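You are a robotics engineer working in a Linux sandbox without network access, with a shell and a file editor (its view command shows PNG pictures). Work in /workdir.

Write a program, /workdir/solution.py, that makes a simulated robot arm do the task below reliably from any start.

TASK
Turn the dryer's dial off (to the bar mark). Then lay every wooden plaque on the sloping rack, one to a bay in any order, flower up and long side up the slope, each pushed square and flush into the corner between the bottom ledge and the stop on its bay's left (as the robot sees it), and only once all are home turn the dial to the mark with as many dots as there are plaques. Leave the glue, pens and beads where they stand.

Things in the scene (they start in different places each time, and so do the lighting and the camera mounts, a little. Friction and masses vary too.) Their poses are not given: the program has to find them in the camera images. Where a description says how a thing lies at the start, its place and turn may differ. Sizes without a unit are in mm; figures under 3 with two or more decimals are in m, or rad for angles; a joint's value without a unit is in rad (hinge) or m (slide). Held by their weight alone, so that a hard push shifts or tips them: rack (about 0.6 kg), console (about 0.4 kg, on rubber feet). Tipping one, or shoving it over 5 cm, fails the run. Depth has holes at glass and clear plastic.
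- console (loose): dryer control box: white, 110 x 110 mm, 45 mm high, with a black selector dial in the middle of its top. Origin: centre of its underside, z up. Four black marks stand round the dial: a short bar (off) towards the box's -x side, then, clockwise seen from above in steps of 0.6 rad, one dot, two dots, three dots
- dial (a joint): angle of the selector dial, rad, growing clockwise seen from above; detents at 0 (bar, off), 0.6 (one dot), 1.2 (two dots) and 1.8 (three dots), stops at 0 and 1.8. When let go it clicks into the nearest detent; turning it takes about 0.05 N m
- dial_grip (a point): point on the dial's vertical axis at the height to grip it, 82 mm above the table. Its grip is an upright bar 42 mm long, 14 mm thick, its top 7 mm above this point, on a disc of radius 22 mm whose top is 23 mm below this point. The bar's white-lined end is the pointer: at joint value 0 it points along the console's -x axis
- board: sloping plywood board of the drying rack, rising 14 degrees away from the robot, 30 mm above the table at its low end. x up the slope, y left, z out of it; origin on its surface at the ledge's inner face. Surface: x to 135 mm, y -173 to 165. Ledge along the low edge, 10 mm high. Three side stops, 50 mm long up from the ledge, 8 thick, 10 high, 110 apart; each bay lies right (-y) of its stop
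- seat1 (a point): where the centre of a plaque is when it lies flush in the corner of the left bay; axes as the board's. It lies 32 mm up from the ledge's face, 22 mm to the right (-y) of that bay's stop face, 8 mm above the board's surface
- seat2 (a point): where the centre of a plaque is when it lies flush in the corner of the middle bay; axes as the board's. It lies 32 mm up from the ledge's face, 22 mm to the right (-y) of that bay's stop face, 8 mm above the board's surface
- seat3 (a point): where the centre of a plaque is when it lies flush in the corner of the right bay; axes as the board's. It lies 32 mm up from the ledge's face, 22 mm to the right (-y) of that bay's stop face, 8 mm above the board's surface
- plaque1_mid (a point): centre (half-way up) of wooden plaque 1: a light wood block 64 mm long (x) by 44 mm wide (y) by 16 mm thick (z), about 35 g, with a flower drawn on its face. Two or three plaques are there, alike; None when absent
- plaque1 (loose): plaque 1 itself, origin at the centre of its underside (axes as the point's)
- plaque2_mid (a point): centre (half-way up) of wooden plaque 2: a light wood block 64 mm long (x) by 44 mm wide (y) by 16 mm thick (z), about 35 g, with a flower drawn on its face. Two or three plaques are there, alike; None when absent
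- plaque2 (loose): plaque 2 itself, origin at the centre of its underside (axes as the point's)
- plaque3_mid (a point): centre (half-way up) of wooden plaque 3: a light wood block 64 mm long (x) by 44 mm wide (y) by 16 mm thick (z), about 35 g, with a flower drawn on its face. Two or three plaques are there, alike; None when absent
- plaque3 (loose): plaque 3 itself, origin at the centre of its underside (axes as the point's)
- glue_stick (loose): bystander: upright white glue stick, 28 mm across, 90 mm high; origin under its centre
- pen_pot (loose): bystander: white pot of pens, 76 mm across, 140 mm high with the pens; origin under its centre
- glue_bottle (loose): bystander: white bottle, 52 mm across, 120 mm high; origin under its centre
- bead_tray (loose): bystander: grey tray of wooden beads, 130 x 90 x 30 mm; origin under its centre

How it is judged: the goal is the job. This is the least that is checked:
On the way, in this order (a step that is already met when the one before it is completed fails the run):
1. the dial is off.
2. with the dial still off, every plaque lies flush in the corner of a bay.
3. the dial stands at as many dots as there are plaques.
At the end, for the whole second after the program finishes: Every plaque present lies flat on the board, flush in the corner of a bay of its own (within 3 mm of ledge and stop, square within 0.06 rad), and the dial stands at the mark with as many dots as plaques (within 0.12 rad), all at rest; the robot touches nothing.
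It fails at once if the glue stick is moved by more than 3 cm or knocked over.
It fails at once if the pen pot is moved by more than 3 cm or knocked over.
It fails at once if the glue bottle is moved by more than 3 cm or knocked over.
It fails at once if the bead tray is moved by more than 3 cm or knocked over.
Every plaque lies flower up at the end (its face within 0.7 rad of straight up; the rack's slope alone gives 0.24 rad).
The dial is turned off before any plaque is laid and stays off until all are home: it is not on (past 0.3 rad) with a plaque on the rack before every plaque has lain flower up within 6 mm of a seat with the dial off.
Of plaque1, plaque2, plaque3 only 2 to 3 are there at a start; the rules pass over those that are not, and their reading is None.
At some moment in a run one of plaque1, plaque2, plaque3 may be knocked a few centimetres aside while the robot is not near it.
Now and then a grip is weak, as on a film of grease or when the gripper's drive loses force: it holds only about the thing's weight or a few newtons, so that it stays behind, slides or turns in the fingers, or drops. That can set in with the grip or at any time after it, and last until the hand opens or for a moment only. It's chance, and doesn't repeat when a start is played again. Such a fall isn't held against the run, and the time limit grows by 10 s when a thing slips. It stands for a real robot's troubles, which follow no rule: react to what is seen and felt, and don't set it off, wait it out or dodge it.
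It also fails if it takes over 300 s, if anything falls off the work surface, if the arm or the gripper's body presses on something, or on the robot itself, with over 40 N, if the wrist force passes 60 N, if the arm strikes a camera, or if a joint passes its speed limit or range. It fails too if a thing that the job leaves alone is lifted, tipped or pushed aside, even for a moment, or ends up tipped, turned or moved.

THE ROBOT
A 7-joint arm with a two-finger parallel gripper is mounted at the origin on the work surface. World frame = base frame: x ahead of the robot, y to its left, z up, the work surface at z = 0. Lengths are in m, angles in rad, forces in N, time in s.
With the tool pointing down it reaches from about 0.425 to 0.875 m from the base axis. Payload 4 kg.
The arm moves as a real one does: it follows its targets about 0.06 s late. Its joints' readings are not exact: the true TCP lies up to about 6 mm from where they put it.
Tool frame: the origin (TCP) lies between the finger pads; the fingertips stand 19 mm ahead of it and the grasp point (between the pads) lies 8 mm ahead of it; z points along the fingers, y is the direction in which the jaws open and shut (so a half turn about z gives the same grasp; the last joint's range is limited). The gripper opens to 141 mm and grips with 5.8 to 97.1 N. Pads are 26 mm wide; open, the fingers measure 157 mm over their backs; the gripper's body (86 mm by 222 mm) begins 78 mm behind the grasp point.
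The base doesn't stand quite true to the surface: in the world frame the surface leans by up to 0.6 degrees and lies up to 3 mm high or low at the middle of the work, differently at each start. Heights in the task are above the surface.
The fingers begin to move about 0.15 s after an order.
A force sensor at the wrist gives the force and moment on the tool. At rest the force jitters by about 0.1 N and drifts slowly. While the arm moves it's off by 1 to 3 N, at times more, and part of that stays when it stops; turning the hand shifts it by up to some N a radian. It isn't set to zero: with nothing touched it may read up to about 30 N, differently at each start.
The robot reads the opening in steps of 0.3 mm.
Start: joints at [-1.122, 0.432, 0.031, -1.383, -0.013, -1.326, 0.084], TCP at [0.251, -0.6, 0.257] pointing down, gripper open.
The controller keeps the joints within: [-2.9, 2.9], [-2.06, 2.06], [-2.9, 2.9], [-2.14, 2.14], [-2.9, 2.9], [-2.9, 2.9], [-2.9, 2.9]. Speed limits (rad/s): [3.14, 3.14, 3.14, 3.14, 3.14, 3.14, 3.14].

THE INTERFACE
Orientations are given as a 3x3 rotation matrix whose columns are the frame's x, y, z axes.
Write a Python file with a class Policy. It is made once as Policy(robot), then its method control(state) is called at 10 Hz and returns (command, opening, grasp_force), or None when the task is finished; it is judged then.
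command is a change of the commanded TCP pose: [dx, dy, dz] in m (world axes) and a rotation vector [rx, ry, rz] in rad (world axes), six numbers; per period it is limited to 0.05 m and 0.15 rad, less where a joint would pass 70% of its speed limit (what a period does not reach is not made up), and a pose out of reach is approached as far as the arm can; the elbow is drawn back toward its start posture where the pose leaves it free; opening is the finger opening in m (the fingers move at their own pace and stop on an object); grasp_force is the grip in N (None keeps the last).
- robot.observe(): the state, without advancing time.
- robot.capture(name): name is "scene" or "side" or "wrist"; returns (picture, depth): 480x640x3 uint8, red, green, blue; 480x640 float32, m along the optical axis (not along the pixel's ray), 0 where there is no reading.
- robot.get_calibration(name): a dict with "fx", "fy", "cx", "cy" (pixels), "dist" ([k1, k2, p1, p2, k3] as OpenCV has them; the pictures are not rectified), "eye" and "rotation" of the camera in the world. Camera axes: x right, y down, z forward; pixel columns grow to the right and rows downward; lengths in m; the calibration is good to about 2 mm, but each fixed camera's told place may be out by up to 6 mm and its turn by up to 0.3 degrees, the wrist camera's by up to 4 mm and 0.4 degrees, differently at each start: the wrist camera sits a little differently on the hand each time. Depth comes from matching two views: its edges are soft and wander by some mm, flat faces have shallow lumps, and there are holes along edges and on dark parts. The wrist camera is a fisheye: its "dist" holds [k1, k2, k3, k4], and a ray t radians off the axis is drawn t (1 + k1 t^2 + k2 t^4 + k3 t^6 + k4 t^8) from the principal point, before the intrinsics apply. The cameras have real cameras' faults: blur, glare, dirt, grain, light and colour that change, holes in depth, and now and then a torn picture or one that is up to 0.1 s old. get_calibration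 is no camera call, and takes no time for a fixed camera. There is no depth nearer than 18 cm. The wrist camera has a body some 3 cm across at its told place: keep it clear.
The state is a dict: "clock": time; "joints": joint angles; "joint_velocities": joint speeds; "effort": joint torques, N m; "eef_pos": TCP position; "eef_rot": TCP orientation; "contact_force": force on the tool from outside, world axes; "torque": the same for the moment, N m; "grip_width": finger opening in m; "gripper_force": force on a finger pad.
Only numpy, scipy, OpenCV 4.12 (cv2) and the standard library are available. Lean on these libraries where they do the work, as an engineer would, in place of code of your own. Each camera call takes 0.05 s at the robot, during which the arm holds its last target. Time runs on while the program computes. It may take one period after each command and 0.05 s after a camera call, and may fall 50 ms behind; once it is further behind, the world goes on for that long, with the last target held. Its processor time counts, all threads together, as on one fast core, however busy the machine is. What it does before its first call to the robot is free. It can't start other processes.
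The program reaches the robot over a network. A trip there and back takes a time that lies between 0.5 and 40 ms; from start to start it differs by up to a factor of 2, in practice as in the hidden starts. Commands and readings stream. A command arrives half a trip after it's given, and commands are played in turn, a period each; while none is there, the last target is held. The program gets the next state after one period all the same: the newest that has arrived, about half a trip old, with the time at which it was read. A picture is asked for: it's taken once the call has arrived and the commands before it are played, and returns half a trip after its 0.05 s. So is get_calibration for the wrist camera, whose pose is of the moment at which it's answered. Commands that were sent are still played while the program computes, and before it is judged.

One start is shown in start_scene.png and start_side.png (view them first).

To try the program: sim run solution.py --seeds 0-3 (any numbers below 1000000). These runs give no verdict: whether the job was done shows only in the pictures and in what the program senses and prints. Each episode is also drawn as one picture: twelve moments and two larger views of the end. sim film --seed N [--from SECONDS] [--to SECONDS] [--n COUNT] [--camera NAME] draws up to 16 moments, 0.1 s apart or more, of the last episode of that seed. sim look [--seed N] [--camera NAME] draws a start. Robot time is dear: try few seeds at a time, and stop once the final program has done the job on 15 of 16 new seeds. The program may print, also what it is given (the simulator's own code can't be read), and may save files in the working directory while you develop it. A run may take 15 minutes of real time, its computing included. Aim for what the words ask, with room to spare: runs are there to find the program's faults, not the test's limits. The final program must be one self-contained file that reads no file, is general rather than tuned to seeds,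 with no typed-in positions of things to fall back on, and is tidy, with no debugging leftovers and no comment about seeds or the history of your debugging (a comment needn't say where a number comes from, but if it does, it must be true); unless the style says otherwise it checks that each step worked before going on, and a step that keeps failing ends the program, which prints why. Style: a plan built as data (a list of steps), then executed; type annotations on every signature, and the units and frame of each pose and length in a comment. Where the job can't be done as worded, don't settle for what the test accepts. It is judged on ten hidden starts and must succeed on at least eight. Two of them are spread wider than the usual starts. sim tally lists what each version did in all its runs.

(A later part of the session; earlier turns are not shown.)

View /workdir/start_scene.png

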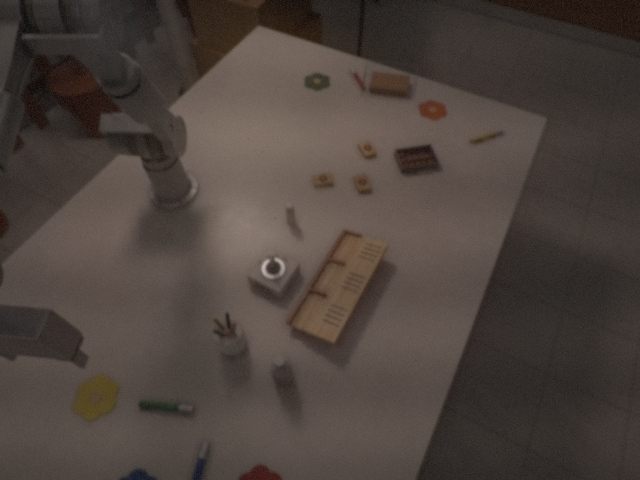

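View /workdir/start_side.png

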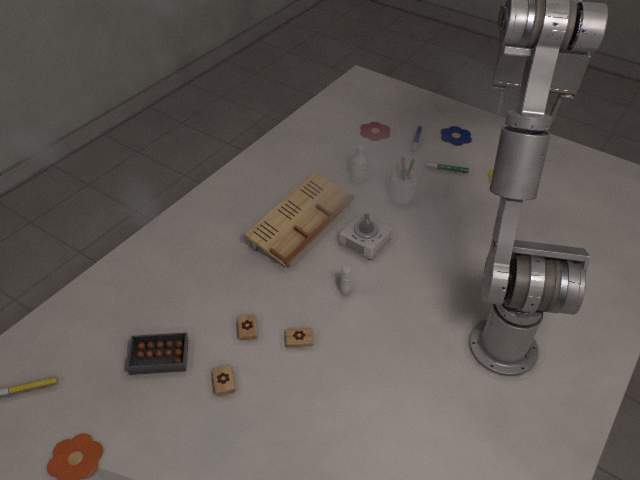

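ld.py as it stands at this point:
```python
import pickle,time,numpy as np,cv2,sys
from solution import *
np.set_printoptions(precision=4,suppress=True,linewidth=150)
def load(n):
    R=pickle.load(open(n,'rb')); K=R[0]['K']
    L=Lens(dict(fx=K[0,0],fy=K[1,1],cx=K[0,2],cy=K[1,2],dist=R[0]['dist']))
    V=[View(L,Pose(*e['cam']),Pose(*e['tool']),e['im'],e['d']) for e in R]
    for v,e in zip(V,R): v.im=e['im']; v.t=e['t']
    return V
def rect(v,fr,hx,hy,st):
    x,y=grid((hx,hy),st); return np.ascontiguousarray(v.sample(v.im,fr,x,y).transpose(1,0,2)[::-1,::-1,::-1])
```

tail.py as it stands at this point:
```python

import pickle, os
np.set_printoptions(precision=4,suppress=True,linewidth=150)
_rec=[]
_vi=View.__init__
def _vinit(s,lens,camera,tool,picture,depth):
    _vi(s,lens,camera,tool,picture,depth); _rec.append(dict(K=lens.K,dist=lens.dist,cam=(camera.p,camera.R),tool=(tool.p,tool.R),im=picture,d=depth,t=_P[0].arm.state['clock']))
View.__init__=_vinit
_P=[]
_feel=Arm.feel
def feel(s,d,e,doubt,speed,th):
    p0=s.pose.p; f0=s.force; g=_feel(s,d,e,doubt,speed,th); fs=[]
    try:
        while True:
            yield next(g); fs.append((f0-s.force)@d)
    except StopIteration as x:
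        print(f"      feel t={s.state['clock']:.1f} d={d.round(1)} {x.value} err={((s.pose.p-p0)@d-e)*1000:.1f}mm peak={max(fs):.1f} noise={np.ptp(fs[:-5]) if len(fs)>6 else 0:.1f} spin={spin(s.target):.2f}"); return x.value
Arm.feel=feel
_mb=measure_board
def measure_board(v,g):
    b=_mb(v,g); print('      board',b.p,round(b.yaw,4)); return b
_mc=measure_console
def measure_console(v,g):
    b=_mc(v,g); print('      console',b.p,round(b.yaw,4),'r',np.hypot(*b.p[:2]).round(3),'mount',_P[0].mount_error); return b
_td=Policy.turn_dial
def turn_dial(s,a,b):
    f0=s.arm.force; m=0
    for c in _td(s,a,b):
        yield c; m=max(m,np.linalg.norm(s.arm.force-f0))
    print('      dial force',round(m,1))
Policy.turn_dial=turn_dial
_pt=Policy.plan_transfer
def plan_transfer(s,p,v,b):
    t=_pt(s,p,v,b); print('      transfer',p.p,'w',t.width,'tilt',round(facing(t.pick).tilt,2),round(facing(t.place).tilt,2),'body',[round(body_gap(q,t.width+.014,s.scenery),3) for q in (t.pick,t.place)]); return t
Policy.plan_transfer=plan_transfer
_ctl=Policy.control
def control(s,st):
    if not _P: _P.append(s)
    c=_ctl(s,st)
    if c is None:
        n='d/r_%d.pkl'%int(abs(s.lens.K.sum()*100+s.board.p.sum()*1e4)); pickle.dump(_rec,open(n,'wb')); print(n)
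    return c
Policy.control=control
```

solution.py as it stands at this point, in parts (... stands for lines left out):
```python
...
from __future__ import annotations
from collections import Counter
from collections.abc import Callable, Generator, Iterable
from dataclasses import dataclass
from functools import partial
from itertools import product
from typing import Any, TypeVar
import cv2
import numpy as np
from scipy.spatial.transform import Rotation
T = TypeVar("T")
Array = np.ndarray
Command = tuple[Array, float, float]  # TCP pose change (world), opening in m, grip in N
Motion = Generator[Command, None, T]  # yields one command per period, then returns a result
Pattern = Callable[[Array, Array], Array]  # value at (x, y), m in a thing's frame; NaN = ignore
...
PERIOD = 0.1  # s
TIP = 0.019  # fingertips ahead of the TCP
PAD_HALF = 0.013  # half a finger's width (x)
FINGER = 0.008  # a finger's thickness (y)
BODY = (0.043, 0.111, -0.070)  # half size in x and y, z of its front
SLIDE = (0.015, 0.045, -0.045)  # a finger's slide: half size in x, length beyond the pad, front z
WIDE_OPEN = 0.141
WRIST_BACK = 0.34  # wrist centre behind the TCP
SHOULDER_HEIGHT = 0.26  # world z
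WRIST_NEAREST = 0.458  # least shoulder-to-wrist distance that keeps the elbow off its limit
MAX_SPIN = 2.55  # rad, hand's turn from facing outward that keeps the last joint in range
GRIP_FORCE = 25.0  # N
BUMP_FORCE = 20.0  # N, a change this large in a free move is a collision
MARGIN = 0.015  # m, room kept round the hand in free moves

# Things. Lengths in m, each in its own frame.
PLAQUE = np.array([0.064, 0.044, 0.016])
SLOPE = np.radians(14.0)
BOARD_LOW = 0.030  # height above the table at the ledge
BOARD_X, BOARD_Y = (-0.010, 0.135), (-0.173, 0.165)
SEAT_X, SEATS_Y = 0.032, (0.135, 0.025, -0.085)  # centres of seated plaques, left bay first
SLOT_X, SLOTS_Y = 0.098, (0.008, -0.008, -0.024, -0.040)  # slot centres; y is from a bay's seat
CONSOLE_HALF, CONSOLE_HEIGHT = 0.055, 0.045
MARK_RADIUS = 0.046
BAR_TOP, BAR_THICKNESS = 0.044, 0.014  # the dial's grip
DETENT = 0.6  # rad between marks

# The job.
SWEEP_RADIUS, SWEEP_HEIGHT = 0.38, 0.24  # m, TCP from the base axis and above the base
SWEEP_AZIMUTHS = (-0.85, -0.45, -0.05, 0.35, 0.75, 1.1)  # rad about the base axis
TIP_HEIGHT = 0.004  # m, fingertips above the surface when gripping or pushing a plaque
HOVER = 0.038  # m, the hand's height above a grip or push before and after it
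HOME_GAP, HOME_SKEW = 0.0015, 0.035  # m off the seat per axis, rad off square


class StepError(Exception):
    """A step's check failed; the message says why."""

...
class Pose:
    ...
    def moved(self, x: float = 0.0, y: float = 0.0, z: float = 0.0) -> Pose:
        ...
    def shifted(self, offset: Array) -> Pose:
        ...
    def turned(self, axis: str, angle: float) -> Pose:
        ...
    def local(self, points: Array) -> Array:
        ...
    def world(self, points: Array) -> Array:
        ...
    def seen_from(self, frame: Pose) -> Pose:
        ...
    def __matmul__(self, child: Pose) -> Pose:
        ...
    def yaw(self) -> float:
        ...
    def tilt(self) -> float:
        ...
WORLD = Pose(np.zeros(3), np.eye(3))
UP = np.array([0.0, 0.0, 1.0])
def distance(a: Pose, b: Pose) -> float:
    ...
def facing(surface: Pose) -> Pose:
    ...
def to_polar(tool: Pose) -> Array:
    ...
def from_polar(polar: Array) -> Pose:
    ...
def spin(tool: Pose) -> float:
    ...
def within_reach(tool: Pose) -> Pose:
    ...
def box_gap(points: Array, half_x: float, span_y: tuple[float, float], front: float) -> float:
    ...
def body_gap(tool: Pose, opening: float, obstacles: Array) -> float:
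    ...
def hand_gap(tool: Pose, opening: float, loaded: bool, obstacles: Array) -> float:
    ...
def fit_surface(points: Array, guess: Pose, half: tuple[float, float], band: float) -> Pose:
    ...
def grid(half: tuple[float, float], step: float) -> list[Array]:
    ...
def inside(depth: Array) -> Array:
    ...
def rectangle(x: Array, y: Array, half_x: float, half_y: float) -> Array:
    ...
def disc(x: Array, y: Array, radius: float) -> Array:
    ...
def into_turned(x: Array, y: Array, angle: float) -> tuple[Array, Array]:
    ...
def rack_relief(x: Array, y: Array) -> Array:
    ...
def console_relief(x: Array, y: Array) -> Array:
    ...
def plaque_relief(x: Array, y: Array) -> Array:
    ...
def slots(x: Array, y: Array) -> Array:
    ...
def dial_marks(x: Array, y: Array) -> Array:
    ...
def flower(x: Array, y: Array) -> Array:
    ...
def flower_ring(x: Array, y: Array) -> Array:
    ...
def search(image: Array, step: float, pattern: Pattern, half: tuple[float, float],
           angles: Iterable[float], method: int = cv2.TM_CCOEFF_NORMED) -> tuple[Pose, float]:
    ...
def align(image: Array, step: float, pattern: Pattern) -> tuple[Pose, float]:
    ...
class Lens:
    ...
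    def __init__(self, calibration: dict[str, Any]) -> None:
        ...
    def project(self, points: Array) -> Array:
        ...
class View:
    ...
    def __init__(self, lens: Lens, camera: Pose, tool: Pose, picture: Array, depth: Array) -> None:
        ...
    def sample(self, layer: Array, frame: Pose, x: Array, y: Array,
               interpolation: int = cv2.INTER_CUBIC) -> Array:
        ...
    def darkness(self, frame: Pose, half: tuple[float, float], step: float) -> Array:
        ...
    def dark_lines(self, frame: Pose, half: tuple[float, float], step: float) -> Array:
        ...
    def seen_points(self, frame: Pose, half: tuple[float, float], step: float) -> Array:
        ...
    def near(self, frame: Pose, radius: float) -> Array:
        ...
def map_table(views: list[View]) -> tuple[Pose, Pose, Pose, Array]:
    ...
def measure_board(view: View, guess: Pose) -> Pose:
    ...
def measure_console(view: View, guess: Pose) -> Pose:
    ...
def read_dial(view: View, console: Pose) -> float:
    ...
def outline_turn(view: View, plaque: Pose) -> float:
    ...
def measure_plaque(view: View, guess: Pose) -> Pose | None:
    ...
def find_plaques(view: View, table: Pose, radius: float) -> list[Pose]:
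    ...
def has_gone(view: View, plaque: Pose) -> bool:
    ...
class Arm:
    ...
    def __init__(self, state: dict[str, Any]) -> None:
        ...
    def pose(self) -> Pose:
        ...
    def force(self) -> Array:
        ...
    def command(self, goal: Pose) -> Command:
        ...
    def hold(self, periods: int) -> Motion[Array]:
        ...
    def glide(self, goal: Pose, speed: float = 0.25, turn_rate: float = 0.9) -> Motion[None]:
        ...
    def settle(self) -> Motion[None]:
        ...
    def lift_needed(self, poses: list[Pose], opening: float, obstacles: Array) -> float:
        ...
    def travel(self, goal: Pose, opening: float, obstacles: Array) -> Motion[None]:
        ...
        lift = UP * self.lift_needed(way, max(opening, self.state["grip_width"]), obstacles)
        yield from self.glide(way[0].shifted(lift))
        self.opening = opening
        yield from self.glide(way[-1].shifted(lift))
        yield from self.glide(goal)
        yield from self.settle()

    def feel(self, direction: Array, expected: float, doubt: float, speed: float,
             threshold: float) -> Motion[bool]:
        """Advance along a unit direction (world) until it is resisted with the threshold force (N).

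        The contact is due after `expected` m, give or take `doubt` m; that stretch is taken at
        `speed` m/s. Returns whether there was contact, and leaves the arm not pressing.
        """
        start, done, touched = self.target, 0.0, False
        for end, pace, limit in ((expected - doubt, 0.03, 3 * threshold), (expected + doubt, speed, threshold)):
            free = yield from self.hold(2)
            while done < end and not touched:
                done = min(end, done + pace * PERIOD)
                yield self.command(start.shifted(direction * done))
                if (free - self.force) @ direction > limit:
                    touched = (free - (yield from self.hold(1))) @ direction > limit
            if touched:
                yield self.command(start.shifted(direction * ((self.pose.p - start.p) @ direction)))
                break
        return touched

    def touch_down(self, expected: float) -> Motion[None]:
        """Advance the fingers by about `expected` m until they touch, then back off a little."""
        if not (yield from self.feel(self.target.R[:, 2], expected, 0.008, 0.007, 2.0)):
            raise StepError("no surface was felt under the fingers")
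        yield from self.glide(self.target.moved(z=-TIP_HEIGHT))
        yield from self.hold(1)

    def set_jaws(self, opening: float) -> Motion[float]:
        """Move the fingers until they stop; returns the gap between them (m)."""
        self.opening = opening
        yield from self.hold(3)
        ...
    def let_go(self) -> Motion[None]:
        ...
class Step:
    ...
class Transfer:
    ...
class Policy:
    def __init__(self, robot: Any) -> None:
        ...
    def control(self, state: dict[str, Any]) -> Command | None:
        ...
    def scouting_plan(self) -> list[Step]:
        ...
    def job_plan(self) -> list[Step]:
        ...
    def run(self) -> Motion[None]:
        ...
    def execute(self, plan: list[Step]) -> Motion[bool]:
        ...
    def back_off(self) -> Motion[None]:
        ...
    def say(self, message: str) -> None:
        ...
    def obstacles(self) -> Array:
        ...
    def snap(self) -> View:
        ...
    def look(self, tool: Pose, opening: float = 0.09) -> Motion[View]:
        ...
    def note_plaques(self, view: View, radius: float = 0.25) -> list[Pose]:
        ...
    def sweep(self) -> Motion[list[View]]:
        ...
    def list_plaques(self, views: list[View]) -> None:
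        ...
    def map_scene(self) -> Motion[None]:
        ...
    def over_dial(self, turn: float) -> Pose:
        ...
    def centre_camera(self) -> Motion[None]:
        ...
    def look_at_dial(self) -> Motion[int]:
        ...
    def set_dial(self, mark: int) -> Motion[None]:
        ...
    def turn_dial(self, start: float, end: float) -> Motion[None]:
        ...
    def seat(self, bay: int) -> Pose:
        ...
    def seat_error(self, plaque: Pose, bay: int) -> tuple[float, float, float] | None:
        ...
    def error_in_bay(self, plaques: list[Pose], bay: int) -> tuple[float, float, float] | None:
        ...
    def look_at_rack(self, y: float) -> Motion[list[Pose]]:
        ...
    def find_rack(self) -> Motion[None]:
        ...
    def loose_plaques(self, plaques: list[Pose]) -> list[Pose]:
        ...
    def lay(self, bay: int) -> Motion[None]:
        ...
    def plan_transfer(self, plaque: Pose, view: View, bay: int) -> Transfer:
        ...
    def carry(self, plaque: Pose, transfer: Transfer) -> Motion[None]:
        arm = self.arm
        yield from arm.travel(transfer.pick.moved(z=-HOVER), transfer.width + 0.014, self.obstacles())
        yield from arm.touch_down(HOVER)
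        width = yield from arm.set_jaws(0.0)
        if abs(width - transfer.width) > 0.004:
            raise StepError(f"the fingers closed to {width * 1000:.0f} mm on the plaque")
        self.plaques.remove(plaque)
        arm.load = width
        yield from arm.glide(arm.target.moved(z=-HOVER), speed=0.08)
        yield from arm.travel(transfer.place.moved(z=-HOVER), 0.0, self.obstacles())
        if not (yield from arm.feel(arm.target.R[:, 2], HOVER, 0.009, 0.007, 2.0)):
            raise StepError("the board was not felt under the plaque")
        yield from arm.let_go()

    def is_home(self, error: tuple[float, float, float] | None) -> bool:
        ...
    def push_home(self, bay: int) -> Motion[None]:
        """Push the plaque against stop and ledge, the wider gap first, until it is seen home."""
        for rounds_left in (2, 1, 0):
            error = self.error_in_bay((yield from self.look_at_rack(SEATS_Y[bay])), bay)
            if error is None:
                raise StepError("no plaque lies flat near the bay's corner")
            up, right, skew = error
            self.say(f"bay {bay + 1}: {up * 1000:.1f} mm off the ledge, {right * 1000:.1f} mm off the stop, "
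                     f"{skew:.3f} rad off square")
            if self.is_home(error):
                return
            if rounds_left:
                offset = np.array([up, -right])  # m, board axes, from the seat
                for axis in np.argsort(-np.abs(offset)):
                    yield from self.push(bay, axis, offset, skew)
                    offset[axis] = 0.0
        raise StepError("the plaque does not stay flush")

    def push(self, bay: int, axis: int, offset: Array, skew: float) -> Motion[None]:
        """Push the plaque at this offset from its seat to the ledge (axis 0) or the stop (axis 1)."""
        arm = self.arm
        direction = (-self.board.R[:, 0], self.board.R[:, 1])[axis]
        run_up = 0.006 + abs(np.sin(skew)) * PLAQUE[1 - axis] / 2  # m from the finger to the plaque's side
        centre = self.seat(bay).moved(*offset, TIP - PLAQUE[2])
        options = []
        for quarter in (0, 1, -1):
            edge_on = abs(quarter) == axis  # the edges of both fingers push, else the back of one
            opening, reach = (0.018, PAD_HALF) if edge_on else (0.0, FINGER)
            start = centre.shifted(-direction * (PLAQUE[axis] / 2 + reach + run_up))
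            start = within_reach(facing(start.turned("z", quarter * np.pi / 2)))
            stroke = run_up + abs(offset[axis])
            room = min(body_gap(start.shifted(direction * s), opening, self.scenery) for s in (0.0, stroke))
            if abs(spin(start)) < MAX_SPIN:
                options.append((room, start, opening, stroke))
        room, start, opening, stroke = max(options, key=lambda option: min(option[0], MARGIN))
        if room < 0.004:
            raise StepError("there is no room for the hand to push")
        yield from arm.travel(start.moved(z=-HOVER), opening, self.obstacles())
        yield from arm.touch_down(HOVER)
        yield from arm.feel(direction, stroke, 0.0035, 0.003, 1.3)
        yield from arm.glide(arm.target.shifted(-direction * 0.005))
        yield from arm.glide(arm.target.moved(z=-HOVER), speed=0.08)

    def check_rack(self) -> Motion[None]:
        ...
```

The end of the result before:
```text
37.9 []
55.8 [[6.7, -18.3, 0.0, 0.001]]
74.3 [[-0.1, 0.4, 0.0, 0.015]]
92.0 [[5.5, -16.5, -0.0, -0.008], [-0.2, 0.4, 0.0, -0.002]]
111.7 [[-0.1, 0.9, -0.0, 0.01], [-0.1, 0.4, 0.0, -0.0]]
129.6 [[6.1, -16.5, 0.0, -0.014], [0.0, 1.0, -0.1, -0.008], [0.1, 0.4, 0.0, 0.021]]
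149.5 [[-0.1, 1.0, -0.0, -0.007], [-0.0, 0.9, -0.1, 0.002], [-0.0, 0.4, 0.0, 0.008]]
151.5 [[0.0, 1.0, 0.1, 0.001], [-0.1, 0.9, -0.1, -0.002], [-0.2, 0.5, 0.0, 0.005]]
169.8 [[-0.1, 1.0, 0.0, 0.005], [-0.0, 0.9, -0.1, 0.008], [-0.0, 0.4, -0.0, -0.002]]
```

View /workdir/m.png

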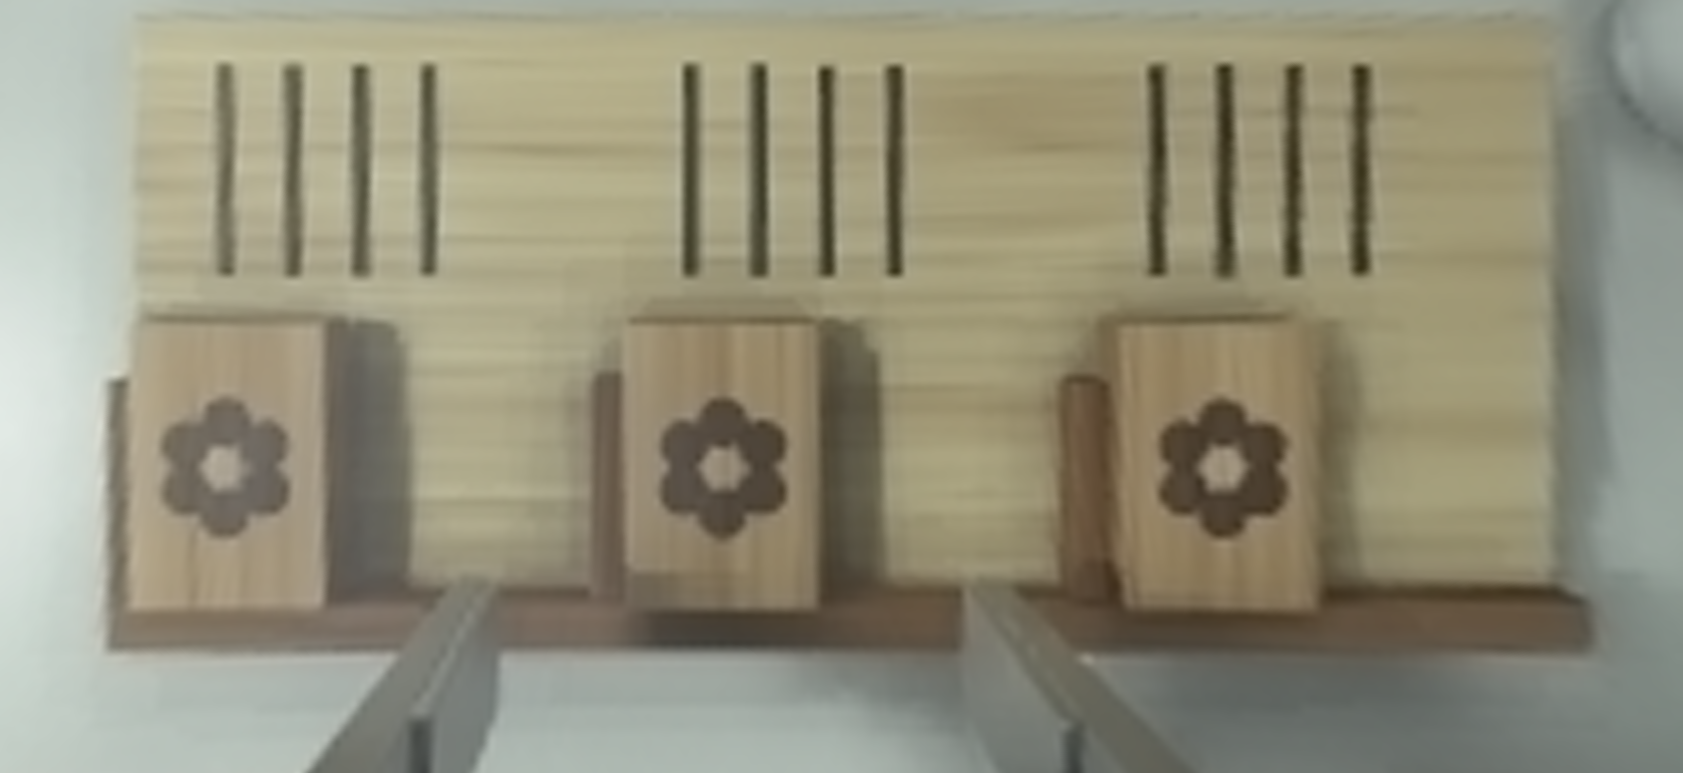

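```bash
cd /workdir; python3 - <<'E'
s=open('solution.py').read()
def rep(a,b):
    global s
    assert s.count(a)==1,a
    s=s.replace(a,b)
rep("(0.008, -0.008, -0.024, -0.040)","(0.007, -0.009, -0.025, -0.041)")
rep('''    def feel(self, direction: Array, expected: float, doubt: float, speed: float,
             threshold: float) -> Motion[bool]:''','''    def feel(self, direction: Array, earliest: float, latest: float, speed: float,
             threshold: float) -> Motion[bool]:''')
rep('''The contact is due after `expected` m, give or take `doubt` m; that stretch is taken at
        `speed` m/s.''','''The contact is due between `earliest` and `latest` m of travel; that stretch is taken at
        `speed` m/s.''')
rep("((expected - doubt, 0.03, 3 * threshold), (expected + doubt, speed, threshold))","((earliest, 0.023, 5.0), (latest, speed, threshold))")
rep('''    def touch_down(self, expected: float) -> Motion[None]:
        """Advance the fingers by about `expected` m until they touch, then back off a little."""
        if not (yield from self.feel(self.target.R[:, 2], expected, 0.008, 0.007, 2.0)):
            raise StepError("no surface was felt under the fingers")
        yield from self.glide(self.target.moved(z=-TIP_HEIGHT))
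''','''    def touch_down(self) -> Motion[None]:
        """From hovering, advance the hand until it or its load touches."""
        if not (yield from self.feel(self.target.R[:, 2], HOVER - 0.007, HOVER + 0.01, 0.007, 2.0)):
            raise StepError("no surface was felt under the hand")

    def lower_fingers(self) -> Motion[None]:
        """From hovering, bring the fingertips to just above the surface."""
        yield from self.touch_down()
        yield from self.glide(self.target.moved(z=-TIP_HEIGHT))
''')
s=s.replace("arm.touch_down(HOVER)","arm.lower_fingers()")
rep('''        if not (yield from arm.feel(arm.target.R[:, 2], HOVER, 0.009, 0.007, 2.0)):
            raise StepError("the board was not felt under the plaque")
''','''        yield from arm.touch_down()
''')
rep("HOVER = 0.038","HOVER = 0.036")
rep("for rounds_left in (2, 1, 0):","for overtravel in (0.0012, 0.003, None):  # m; the rack slides under a push of 2 N or so")
rep("            if rounds_left:","            if overtravel:")
rep("self.push(bay, axis, offset, skew)","self.push(bay, axis, offset, skew, overtravel)")
rep('''offset: Array, skew: float) -> Motion[None]:
        """Push the plaque at this offset from its seat to the ledge (axis 0) or the stop (axis 1)."""''','''offset: Array, skew: float, overtravel: float) -> Motion[None]:
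        """Push the plaque at this offset from its seat to the ledge (axis 0) or the stop (axis 1),
        until that is felt or the finger is `overtravel` m past where it should be."""''')
rep("arm.feel(direction, stroke, 0.0035, 0.003, 1.3)","arm.feel(direction, stroke - 0.003, stroke + overtravel, 0.003, 1.3)")
open('solution.py','w').write(s)
s=open('tail.py').read()
s=s.replace("-e)*1000","-e-(.003 if speed<.005 else .007))*1000")
rep("f0=s.arm.force; m=0","f0=s.arm.force; m=[]")
rep("m=max(m,np.linalg.norm(s.arm.force-f0))","m.append(s.arm.force-f0)")
rep("round(m,1))","np.abs(m).max(0).round(1),np.abs(m).argmax(0),len(m))")
open('tail.py','w').write(s)
E
cat solution.py tail.py > dev.py; sim run dev.py --seeds 12,16,19,28 | tee log1.txt
```

```text
seed 12: ran (202.85 s, 5.5 s of it while the program computed)
  peaks (forces smoothed over 0.04 s; joint_speed as a share of its limit): {'wrist_N': 11.15, 'joint_speed': 0.41}
  printed:
      12.8 s  3 plaques found
          console [ 0.3997 -0.2717  0.0485] 0.0138 r 0.483 mount [0. 0. 0.]
          console [ 0.3996 -0.2741  0.0483] 0.0111 r 0.485 mount [0. 0. 0.]
          console [ 0.3997 -0.2726  0.0483] 0.0131 r 0.484 mount [-0.001   0.0007  0.    ]
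      24.4 s  dial at mark 3 (1.78 rad)
          dial force [0.9 1.9 4.9] [83 28 54] 85
          console [ 0.3994 -0.2722  0.0479] 1.773 r 0.483 mount [-0.001   0.0007  0.    ]
      34.1 s  dial at mark 3 (1.76 rad)
      34.1 s  'dial off' failed: the dial stands at mark 3, not 0
          console [ 0.3997 -0.2725  0.0484] 1.7739 r 0.484 mount [-0.001   0.0007  0.    ]
      38.2 s  dial at mark 3 (1.76 rad)
          dial force [2.2 1.8 8. ] [46 44 46] 91
          console [ 0.3984 -0.2704  0.0482] 1.7675 r 0.481 mount [-0.001   0.0007  0.    ]
      50.0 s  dial at mark 0 (0.04 rad)
          board [ 0.5255 -0.0636  0.0323] -0.0778
          transfer [0.5702 0.1576 0.0176] w 0.044 tilt 0.01 0.25 body [0.018, 0.054]
          feel t=62.5 d=[ 0.  0. -1.] True err=1.7mm peak=9.2 noise=0.9 spin=0.95
          feel t=69.6 d=[ 0.2 -0.  -1. ] True err=3.6mm peak=5.9 noise=0.7 spin=-0.17
          board [ 0.5249 -0.0633  0.0318] -0.0813
      72.3 s  bay 1: 5.4 mm off the ledge, 16.2 mm off the stop, -0.001 rad off square
          feel t=78.4 d=[ 0.2 -0.  -1. ] True err=2.0mm peak=6.3 noise=0.9 spin=-0.11
          feel t=81.5 d=[0.1 1.  0. ] False err=-0.5mm peak=1.4 noise=1.0 spin=-0.16
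          feel t=86.9 d=[ 0.2 -0.  -1. ] True err=2.0mm peak=6.7 noise=0.7 spin=-0.19
          feel t=89.4 d=[-1.   0.1 -0.2] True err=-0.8mm peak=0.9 noise=1.2 spin=-0.19
          board [ 0.525  -0.0624  0.0316] -0.0833
      92.2 s  bay 1: -0.1 mm off the ledge, 0.5 mm off the stop, 0.001 rad off square
          transfer [0.6273 0.3118 0.0166] w 0.044 tilt 0.0 0.25 body [0.033, 0.052]
          feel t=99.5 d=[ 0.  0. -1.] True err=1.3mm peak=5.2 noise=0.8 spin=0.56
          feel t=107.2 d=[ 0.2 -0.  -1. ] True err=3.0mm peak=9.0 noise=0.8 spin=0.02
          board [ 0.5264 -0.0631  0.0324] -0.0817
     109.3 s  bay 2: 1.7 mm off the ledge, 15.5 mm off the stop, 0.003 rad off square
          feel t=114.0 d=[ 0.2 -0.  -1. ] True err=1.6mm peak=6.6 noise=0.8 spin=0.09
          feel t=117.0 d=[0.1 1.  0. ] True err=-0.6mm peak=2.4 noise=1.5 spin=0.04
          feel t=123.6 d=[ 0.2 -0.  -1. ] True err=2.1mm peak=7.1 noise=0.6 spin=-0.01
          feel t=126.0 d=[-1.   0.1 -0.2] True err=-0.8mm peak=1.9 noise=1.8 spin=-0.01
          board [ 0.5267 -0.0593  0.0324] -0.0864
     128.8 s  bay 2: 0.0 mm off the ledge, 0.4 mm off the stop, 0.002 rad off square
          transfer [0.5365 0.3733 0.016 ] w 0.044 tilt 0.0 0.25 body [0.031, 0.04]
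          feel t=137.2 d=[ 0. -0. -1.] True err=1.1mm peak=5.9 noise=0.6 spin=-0.71
          feel t=145.6 d=[ 0.2 -0.  -1. ] True err=3.2mm peak=6.9 noise=0.8 spin=0.21
          board [ 0.5275 -0.06    0.0332] -0.0859
     148.3 s  bay 3: 5.5 mm off the ledge, 16.4 mm off the stop, -0.007 rad off square
          feel t=153.2 d=[ 0.2 -0.  -1. ] True err=1.4mm peak=7.3 noise=1.0 spin=0.27
          feel t=156.6 d=[0.1 1.  0. ] False err=0.4mm peak=1.9 noise=2.0 spin=0.23
          feel t=161.9 d=[ 0.2 -0.  -1. ] True err=1.9mm peak=8.3 noise=1.2 spin=0.17
          feel t=164.2 d=[-1.   0.1 -0.2] True err=-1.4mm peak=1.5 noise=0.9 spin=0.17
          board [ 0.5284 -0.0575  0.0331] -0.0869
     166.3 s  bay 3: -0.2 mm off the ledge, 0.0 mm off the stop, -0.007 rad off square
          board [ 0.5275 -0.0567  0.0325] -0.0876
          console [ 0.398  -0.2702  0.0485] 1.7744 r 0.481 mount [-0.001   0.0007  0.    ]
     171.0 s  dial at mark 0 (0.04 rad)
          dial force [1.1 1.7 4.1] [50 50 89] 121
          console [ 0.3975 -0.2705  0.0482] 0.0171 r 0.481 mount [-0.001   0.0007  0.    ]
     184.3 s  dial at mark 0 (0.00 rad)
     184.3 s  'dial to 3 dots' failed: the dial stands at mark 0, not 3
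          console [ 0.3975 -0.2703  0.0481] 0.0126 r 0.481 mount [-0.001   0.0007  0.    ]
     187.8 s  dial at mark 0 (-0.04 rad)
          dial force [ 4.8  3.7 10.6] [73 27 72] 84
          console [ 0.3965 -0.2704  0.0484] -0.0455 r 0.48 mount [-0.001   0.0007  0.    ]
     197.7 s  dial at mark 3 (1.78 rad)
          board [ 0.5275 -0.0568  0.0323] -0.0882
     201.0 s  job done
    d/r_91364.pkl
seed 16: ran (137.76 s, 3.65 s of it while the program computed)
  peaks (forces smoothed over 0.04 s; joint_speed as a share of its limit): {'wrist_N': 14.74, 'joint_speed': 0.4}
  printed:
      15.8 s  2 plaques found
          console [ 0.3491 -0.3187  0.0503] -0.0499 r 0.473 mount [0. 0. 0.]
          console [ 0.3529 -0.3155  0.0506] -0.051 r 0.473 mount [0. 0. 0.]
          console [ 0.3494 -0.3188  0.0506] -0.0551 r 0.473 mount [0.0024 0.0003 0.    ]
      27.2 s  dial at mark 1 (0.58 rad)
          dial force [ 3.9  1.3 11.7] [70 29 53] 75
          console [ 0.35   -0.3181  0.0504] -0.0511 r 0.473 mount [0.0024 0.0003 0.    ]
      35.9 s  dial at mark 0 (0.00 rad)
          board [ 0.5724 -0.1392  0.0335] -0.0378
          transfer [0.5798 0.1675 0.0182] w 0.044 tilt 0.01 0.24 body [0.046, 0.055]
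          feel t=47.9 d=[-0. -0. -1.] True err=0.6mm peak=8.4 noise=0.7 spin=-0.91
          feel t=54.9 d=[ 0.2 -0.  -1. ] True err=3.8mm peak=6.3 noise=0.8 spin=-0.00
          board [ 0.5722 -0.1387  0.0337] -0.0416
      58.2 s  bay 1: 7.1 mm off the ledge, 17.4 mm off the stop, 0.012 rad off square
          feel t=63.1 d=[ 0.2 -0.  -1. ] True err=2.1mm peak=8.2 noise=0.9 spin=0.06
          feel t=66.2 d=[ 0.  1. -0.] False err=0.8mm peak=1.3 noise=1.4 spin=0.01
          feel t=72.3 d=[ 0.2 -0.  -1. ] True err=2.2mm peak=8.6 noise=0.8 spin=-0.03
          feel t=74.9 d=[-1.   0.  -0.2] True err=-1.0mm peak=1.3 noise=1.4 spin=-0.03
          board [ 0.5721 -0.1362  0.0334] -0.0452
      77.0 s  bay 1: -0.7 mm off the ledge, 1.1 mm off the stop, 0.007 rad off square
          transfer [0.4543 0.1248 0.0192] w 0.064 tilt 0.01 0.24 body [0.02, 0.055]
          feel t=86.0 d=[-0. -0. -1.] True err=1.9mm peak=11.4 noise=1.0 spin=0.86
          feel t=95.5 d=[ 0.2 -0.  -1. ] True err=3.0mm peak=11.7 noise=1.1 spin=-1.42
          board [ 0.5741 -0.1368  0.0337] -0.0466
     100.2 s  bay 2: 16.4 mm off the ledge, 4.8 mm off the stop, 0.008 rad off square
          feel t=105.5 d=[ 0.2 -0.  -1. ] True err=2.1mm peak=4.3 noise=0.8 spin=0.14
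          feel t=108.8 d=[-1.   0.  -0.2] True err=-0.0mm peak=2.1 noise=1.4 spin=0.14
          feel t=114.0 d=[ 0.2 -0.  -1. ] True err=2.1mm peak=6.6 noise=0.9 spin=0.21
          feel t=116.2 d=[ 0.  1. -0.] True err=-1.3mm peak=1.7 noise=1.1 spin=0.19
          board [ 0.5734 -0.1371  0.0336] -0.0462
     119.5 s  bay 2: -0.3 mm off the ledge, -0.1 mm off the stop, 0.006 rad off square
          board [ 0.5733 -0.1361  0.0338] -0.0451
          console [ 0.3492 -0.3182  0.0499] -0.0528 r 0.472 mount [0.0024 0.0003 0.    ]
     124.2 s  dial at mark 0 (0.04 rad)
          dial force [ 2.   2.  13.9] [67 67 66] 76
          console [ 0.3494 -0.318   0.0502] -0.0496 r 0.472 mount [0.0024 0.0003 0.    ]
     133.0 s  dial at mark 2 (1.18 rad)
          board [ 0.5733 -0.1364  0.0337] -0.0466
     136.0 s  job done
    d/r_91040.pkl
seed 19: ran (173.87 s, 4.8 s of it while the program computed)
  peaks (forces smoothed over 0.04 s; joint_speed as a share of its limit): {'wrist_N': 17.12, 'joint_speed': 0.41}
  printed:
      12.2 s  3 plaques found
          console [ 0.4257 -0.2132  0.042 ] -0.1795 r 0.476 mount [0. 0. 0.]
          console [ 0.4299 -0.2143  0.0422] -0.1778 r 0.48 mount [0. 0. 0.]
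          console [ 0.4277 -0.2136  0.0421] -0.1816 r 0.478 mount [0.0005 0.0021 0.    ]
      23.9 s  dial at mark 1 (0.62 rad)
          dial force [ 1.4  1.2 12.3] [60 45 48] 70
          console [ 0.4272 -0.2138  0.0415] -0.1786 r 0.478 mount [0.0005 0.0021 0.    ]
      32.1 s  dial at mark 0 (0.02 rad)
          board [ 0.5864 -0.0761  0.0276] -0.1122
          transfer [0.5057 0.192  0.0147] w 0.064 tilt 0.02 0.25 body [0.04, 0.054]
          feel t=42.8 d=[ 0.  0. -1.] True err=-0.4mm peak=10.3 noise=0.7 spin=0.93
          feel t=49.0 d=[ 0.3 -0.  -1. ] True err=0.4mm peak=7.6 noise=0.9 spin=1.38
          board [ 0.5864 -0.0753  0.0282] -0.119
      52.5 s  bay 1: 17.5 mm off the ledge, 7.8 mm off the stop, -0.011 rad off square
          feel t=59.2 d=[ 0.3 -0.  -1. ] True err=1.3mm peak=7.0 noise=0.9 spin=-0.18
          feel t=62.3 d=[-1.   0.1 -0.3] False err=-0.7mm peak=1.0 noise=0.9 spin=-0.19
          feel t=67.5 d=[ 0.3 -0.  -1. ] True err=1.1mm peak=8.1 noise=0.8 spin=-0.14
          feel t=70.1 d=[0.1 1.  0. ] False err=1.1mm peak=0.6 noise=1.1 spin=-0.16
          board [ 0.586  -0.0743  0.0271] -0.1227
      72.6 s  bay 1: -0.1 mm off the ledge, 0.2 mm off the stop, -0.005 rad off square
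          transfer [0.3828 0.1954 0.0149] w 0.064 tilt 0.06 0.32 body [0.041, 0.05]
          feel t=83.0 d=[-0.1 -0.  -1. ] True err=-2.3mm peak=6.8 noise=0.7 spin=-1.44
          feel t=93.3 d=[ 0.3 -0.  -0.9] True err=-2.7mm peak=5.1 noise=0.8 spin=1.54
          board [ 0.5881 -0.0752  0.0287] -0.121
      96.8 s  bay 2: 16.6 mm off the ledge, 2.9 mm off the stop, -0.019 rad off square
          feel t=103.7 d=[ 0.3 -0.  -1. ] True err=1.3mm peak=7.2 noise=0.8 spin=-0.02
          feel t=107.0 d=[-1.   0.1 -0.3] True err=-0.3mm peak=2.0 noise=1.2 spin=-0.03
          feel t=112.2 d=[ 0.3 -0.  -1. ] True err=0.7mm peak=9.9 noise=0.7 spin=0.03
          feel t=114.6 d=[0.1 1.  0. ] False err=-0.2mm peak=0.6 noise=1.7 spin=0.02
          board [ 0.588  -0.0747  0.0277] -0.1212
     117.1 s  bay 2: -0.2 mm off the ledge, -0.1 mm off the stop, 0.003 rad off square
          transfer [0.457  0.3018 0.0148] w 0.044 tilt 0.01 0.25 body [0.1, 0.021]
          feel t=124.4 d=[ 0.  0. -1.] True err=-1.7mm peak=7.8 noise=0.8 spin=0.58
          feel t=133.2 d=[ 0.3 -0.  -1. ] True err=0.6mm peak=8.8 noise=1.0 spin=0.18
          board [ 0.5893 -0.076   0.0281] -0.1174
     135.3 s  bay 3: 4.1 mm off the ledge, 16.4 mm off the stop, -0.003 rad off square
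          feel t=141.3 d=[ 0.2 -0.  -1. ] True err=-0.1mm peak=8.4 noise=0.9 spin=0.24
          feel t=144.3 d=[0.1 1.  0. ] False err=-1.1mm peak=1.0 noise=1.1 spin=0.20
          feel t=149.3 d=[ 0.2 -0.  -1. ] True err=0.2mm peak=5.2 noise=0.9 spin=0.14
          feel t=152.1 d=[-1.   0.1 -0.3] True err=-0.3mm peak=1.9 noise=1.7 spin=0.14
          board [ 0.5889 -0.0759  0.0283] -0.1207
     154.3 s  bay 3: -0.2 mm off the ledge, -0.1 mm off the stop, 0.005 rad off square
          board [ 0.5876 -0.0755  0.0278] -0.1208
          console [ 0.4281 -0.2126  0.042 ] -0.1726 r 0.478 mount [0.0005 0.0021 0.    ]
     159.1 s  dial at mark 0 (0.02 rad)
          dial force [ 1.4  1.5 17.7] [62 64 72] 84
          console [ 0.4273 -0.2128  0.0418] -0.1765 r 0.477 mount [0.0005 0.0021 0.    ]
     168.6 s  dial at mark 3 (1.80 rad)
          board [ 0.5882 -0.0754  0.028 ] -0.1221
     172.1 s  job done
    d/r_91743.pkl
seed 28: ran (136.42 s, 4.23 s of it while the program computed)
  peaks (forces smoothed over 0.04 s; joint_speed as a share of its limit): {'wrist_N': 11.72, 'joint_speed': 0.42}
  printed:
      12.2 s  2 plaques found
          console [ 0.4629 -0.0824  0.0441] 0.6066 r 0.47 mount [0. 0. 0.]
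          console [ 0.4648 -0.0874  0.0443] 0.6052 r 0.473 mount [0. 0. 0.]
          console [ 0.4639 -0.0847  0.0443] 0.6051 r 0.472 mount [-0.0023  0.0014  0.    ]
      24.0 s  dial at mark 2 (1.22 rad)
          dial force [ 1.4  1.8 12. ] [36 55 61] 81
          console [ 0.4636 -0.0848  0.0439] 0.6021 r 0.471 mount [-0.0023  0.0014  0.    ]
      33.3 s  dial at mark 0 (0.00 rad)
          board [ 0.6285 -0.0437  0.0292] -0.1141
          transfer [0.5279 0.0788 0.0145] w 0.064 tilt 0.01 0.26 body [0.016, 0.054]
          feel t=44.3 d=[ 0. -0. -1.] True err=-2.6mm peak=11.1 noise=0.7 spin=-0.95
          feel t=52.3 d=[ 0.3 -0.  -1. ] True err=-1.9mm peak=3.6 noise=0.9 spin=1.33
          board [ 0.6282 -0.0434  0.0292] -0.1159
      57.3 s  bay 1: 17.0 mm off the ledge, 5.4 mm off the stop, 0.009 rad off square
          feel t=61.8 d=[ 0.3 -0.  -1. ] True err=-1.5mm peak=5.4 noise=1.0 spin=-0.22
          feel t=64.8 d=[-1.   0.1 -0.3] False err=-0.6mm peak=1.6 noise=0.9 spin=-0.23
          feel t=69.5 d=[ 0.3 -0.  -1. ] True err=-2.2mm peak=6.0 noise=0.8 spin=-0.19
          feel t=72.0 d=[0.1 1.  0. ] False err=-0.8mm peak=1.2 noise=1.5 spin=-0.21
          board [ 0.6276 -0.044   0.0287] -0.1144
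      73.9 s  bay 1: -0.1 mm off the ledge, -0.3 mm off the stop, 0.007 rad off square
          transfer [0.576  0.2059 0.0154] w 0.044 tilt 0.02 0.25 body [0.046, 0.055]
          feel t=80.3 d=[ 0.  0. -1.] True err=-3.2mm peak=6.6 noise=0.9 spin=-0.63
          feel t=86.4 d=[ 0.3 -0.  -1. ] True err=-1.7mm peak=7.2 noise=1.0 spin=-0.06
          board [ 0.6285 -0.0435  0.0291] -0.1155
      88.6 s  bay 2: 5.2 mm off the ledge, 18.1 mm off the stop, 0.009 rad off square
          feel t=92.8 d=[ 0.2 -0.  -1. ] True err=-2.7mm peak=6.9 noise=0.5 spin=0.00
          feel t=96.0 d=[0.1 1.  0. ] False err=-0.5mm peak=1.6 noise=0.9 spin=-0.04
          feel t=100.7 d=[ 0.2 -0.  -1. ] True err=-2.2mm peak=6.7 noise=1.0 spin=-0.08
          feel t=103.2 d=[-1.   0.1 -0.3] True err=-1.2mm peak=2.1 noise=0.9 spin=-0.08
          board [ 0.6285 -0.043   0.0292] -0.1161
     105.3 s  bay 2: -0.1 mm off the ledge, 0.1 mm off the stop, 0.013 rad off square
          board [ 0.6281 -0.0435  0.0291] -0.1163
          console [ 0.4638 -0.0846  0.0442] 0.6034 r 0.471 mount [-0.0023  0.0014  0.    ]
     109.5 s  dial at mark 0 (0.02 rad)
          dial force [0.8 0.9 4.6] [ 8  7 51] 79
     120.1 s  'dial to 2 dots' failed: the dial's marks are not recognised (match 0.45)
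     123.1 s  'dial to 2 dots' failed: the dial's marks are not recognised (match 0.46)
     126.1 s  'dial to 2 dots' failed: the dial's marks are not recognised (match 0.46)
     129.1 s  'dial to 2 dots' failed: the dial's marks are not recognised (match 0.49)
     133.5 s  'dial to 2 dots' failed: the dial's marks are not recognised (match 0.45)
     135.1 s  giving up: 'dial to 2 dots' failed 5 times
    d/r_92472.pkl
seed 12 drawn, picture: /workdir/pics/film_7_12.png
seed 16 drawn, picture: /workdir/pics/film_7_16.png
seed 19 drawn, picture: /workdir/pics/film_7_19.png
seed 28 drawn, picture: /workdir/pics/film_7_28.png
4 run
```

```bash
cd /workdir; cat > t3.py <<'E'
from ld import *
out=[]
for n in sys.argv[1:]:
    V=load(n); tb,bd,co,sc=map_table(V[:6])
    o=[rect(v,co,.08,.08,.0005)[:320,:320] for v in V[6:] if np.linalg.norm((v.tool.p-co.p)[:2])<.03]
    out.append(np.hstack((o[1:]+[o[0]*0]*6)[:6]))
cv2.imwrite('m.png',np.vstack(out))
E
python3 t3.py d/r_91364.pkl d/r_92472.pkl d/r_91743.pkl d/r_91040.pkl
```

View /workdir/m.png

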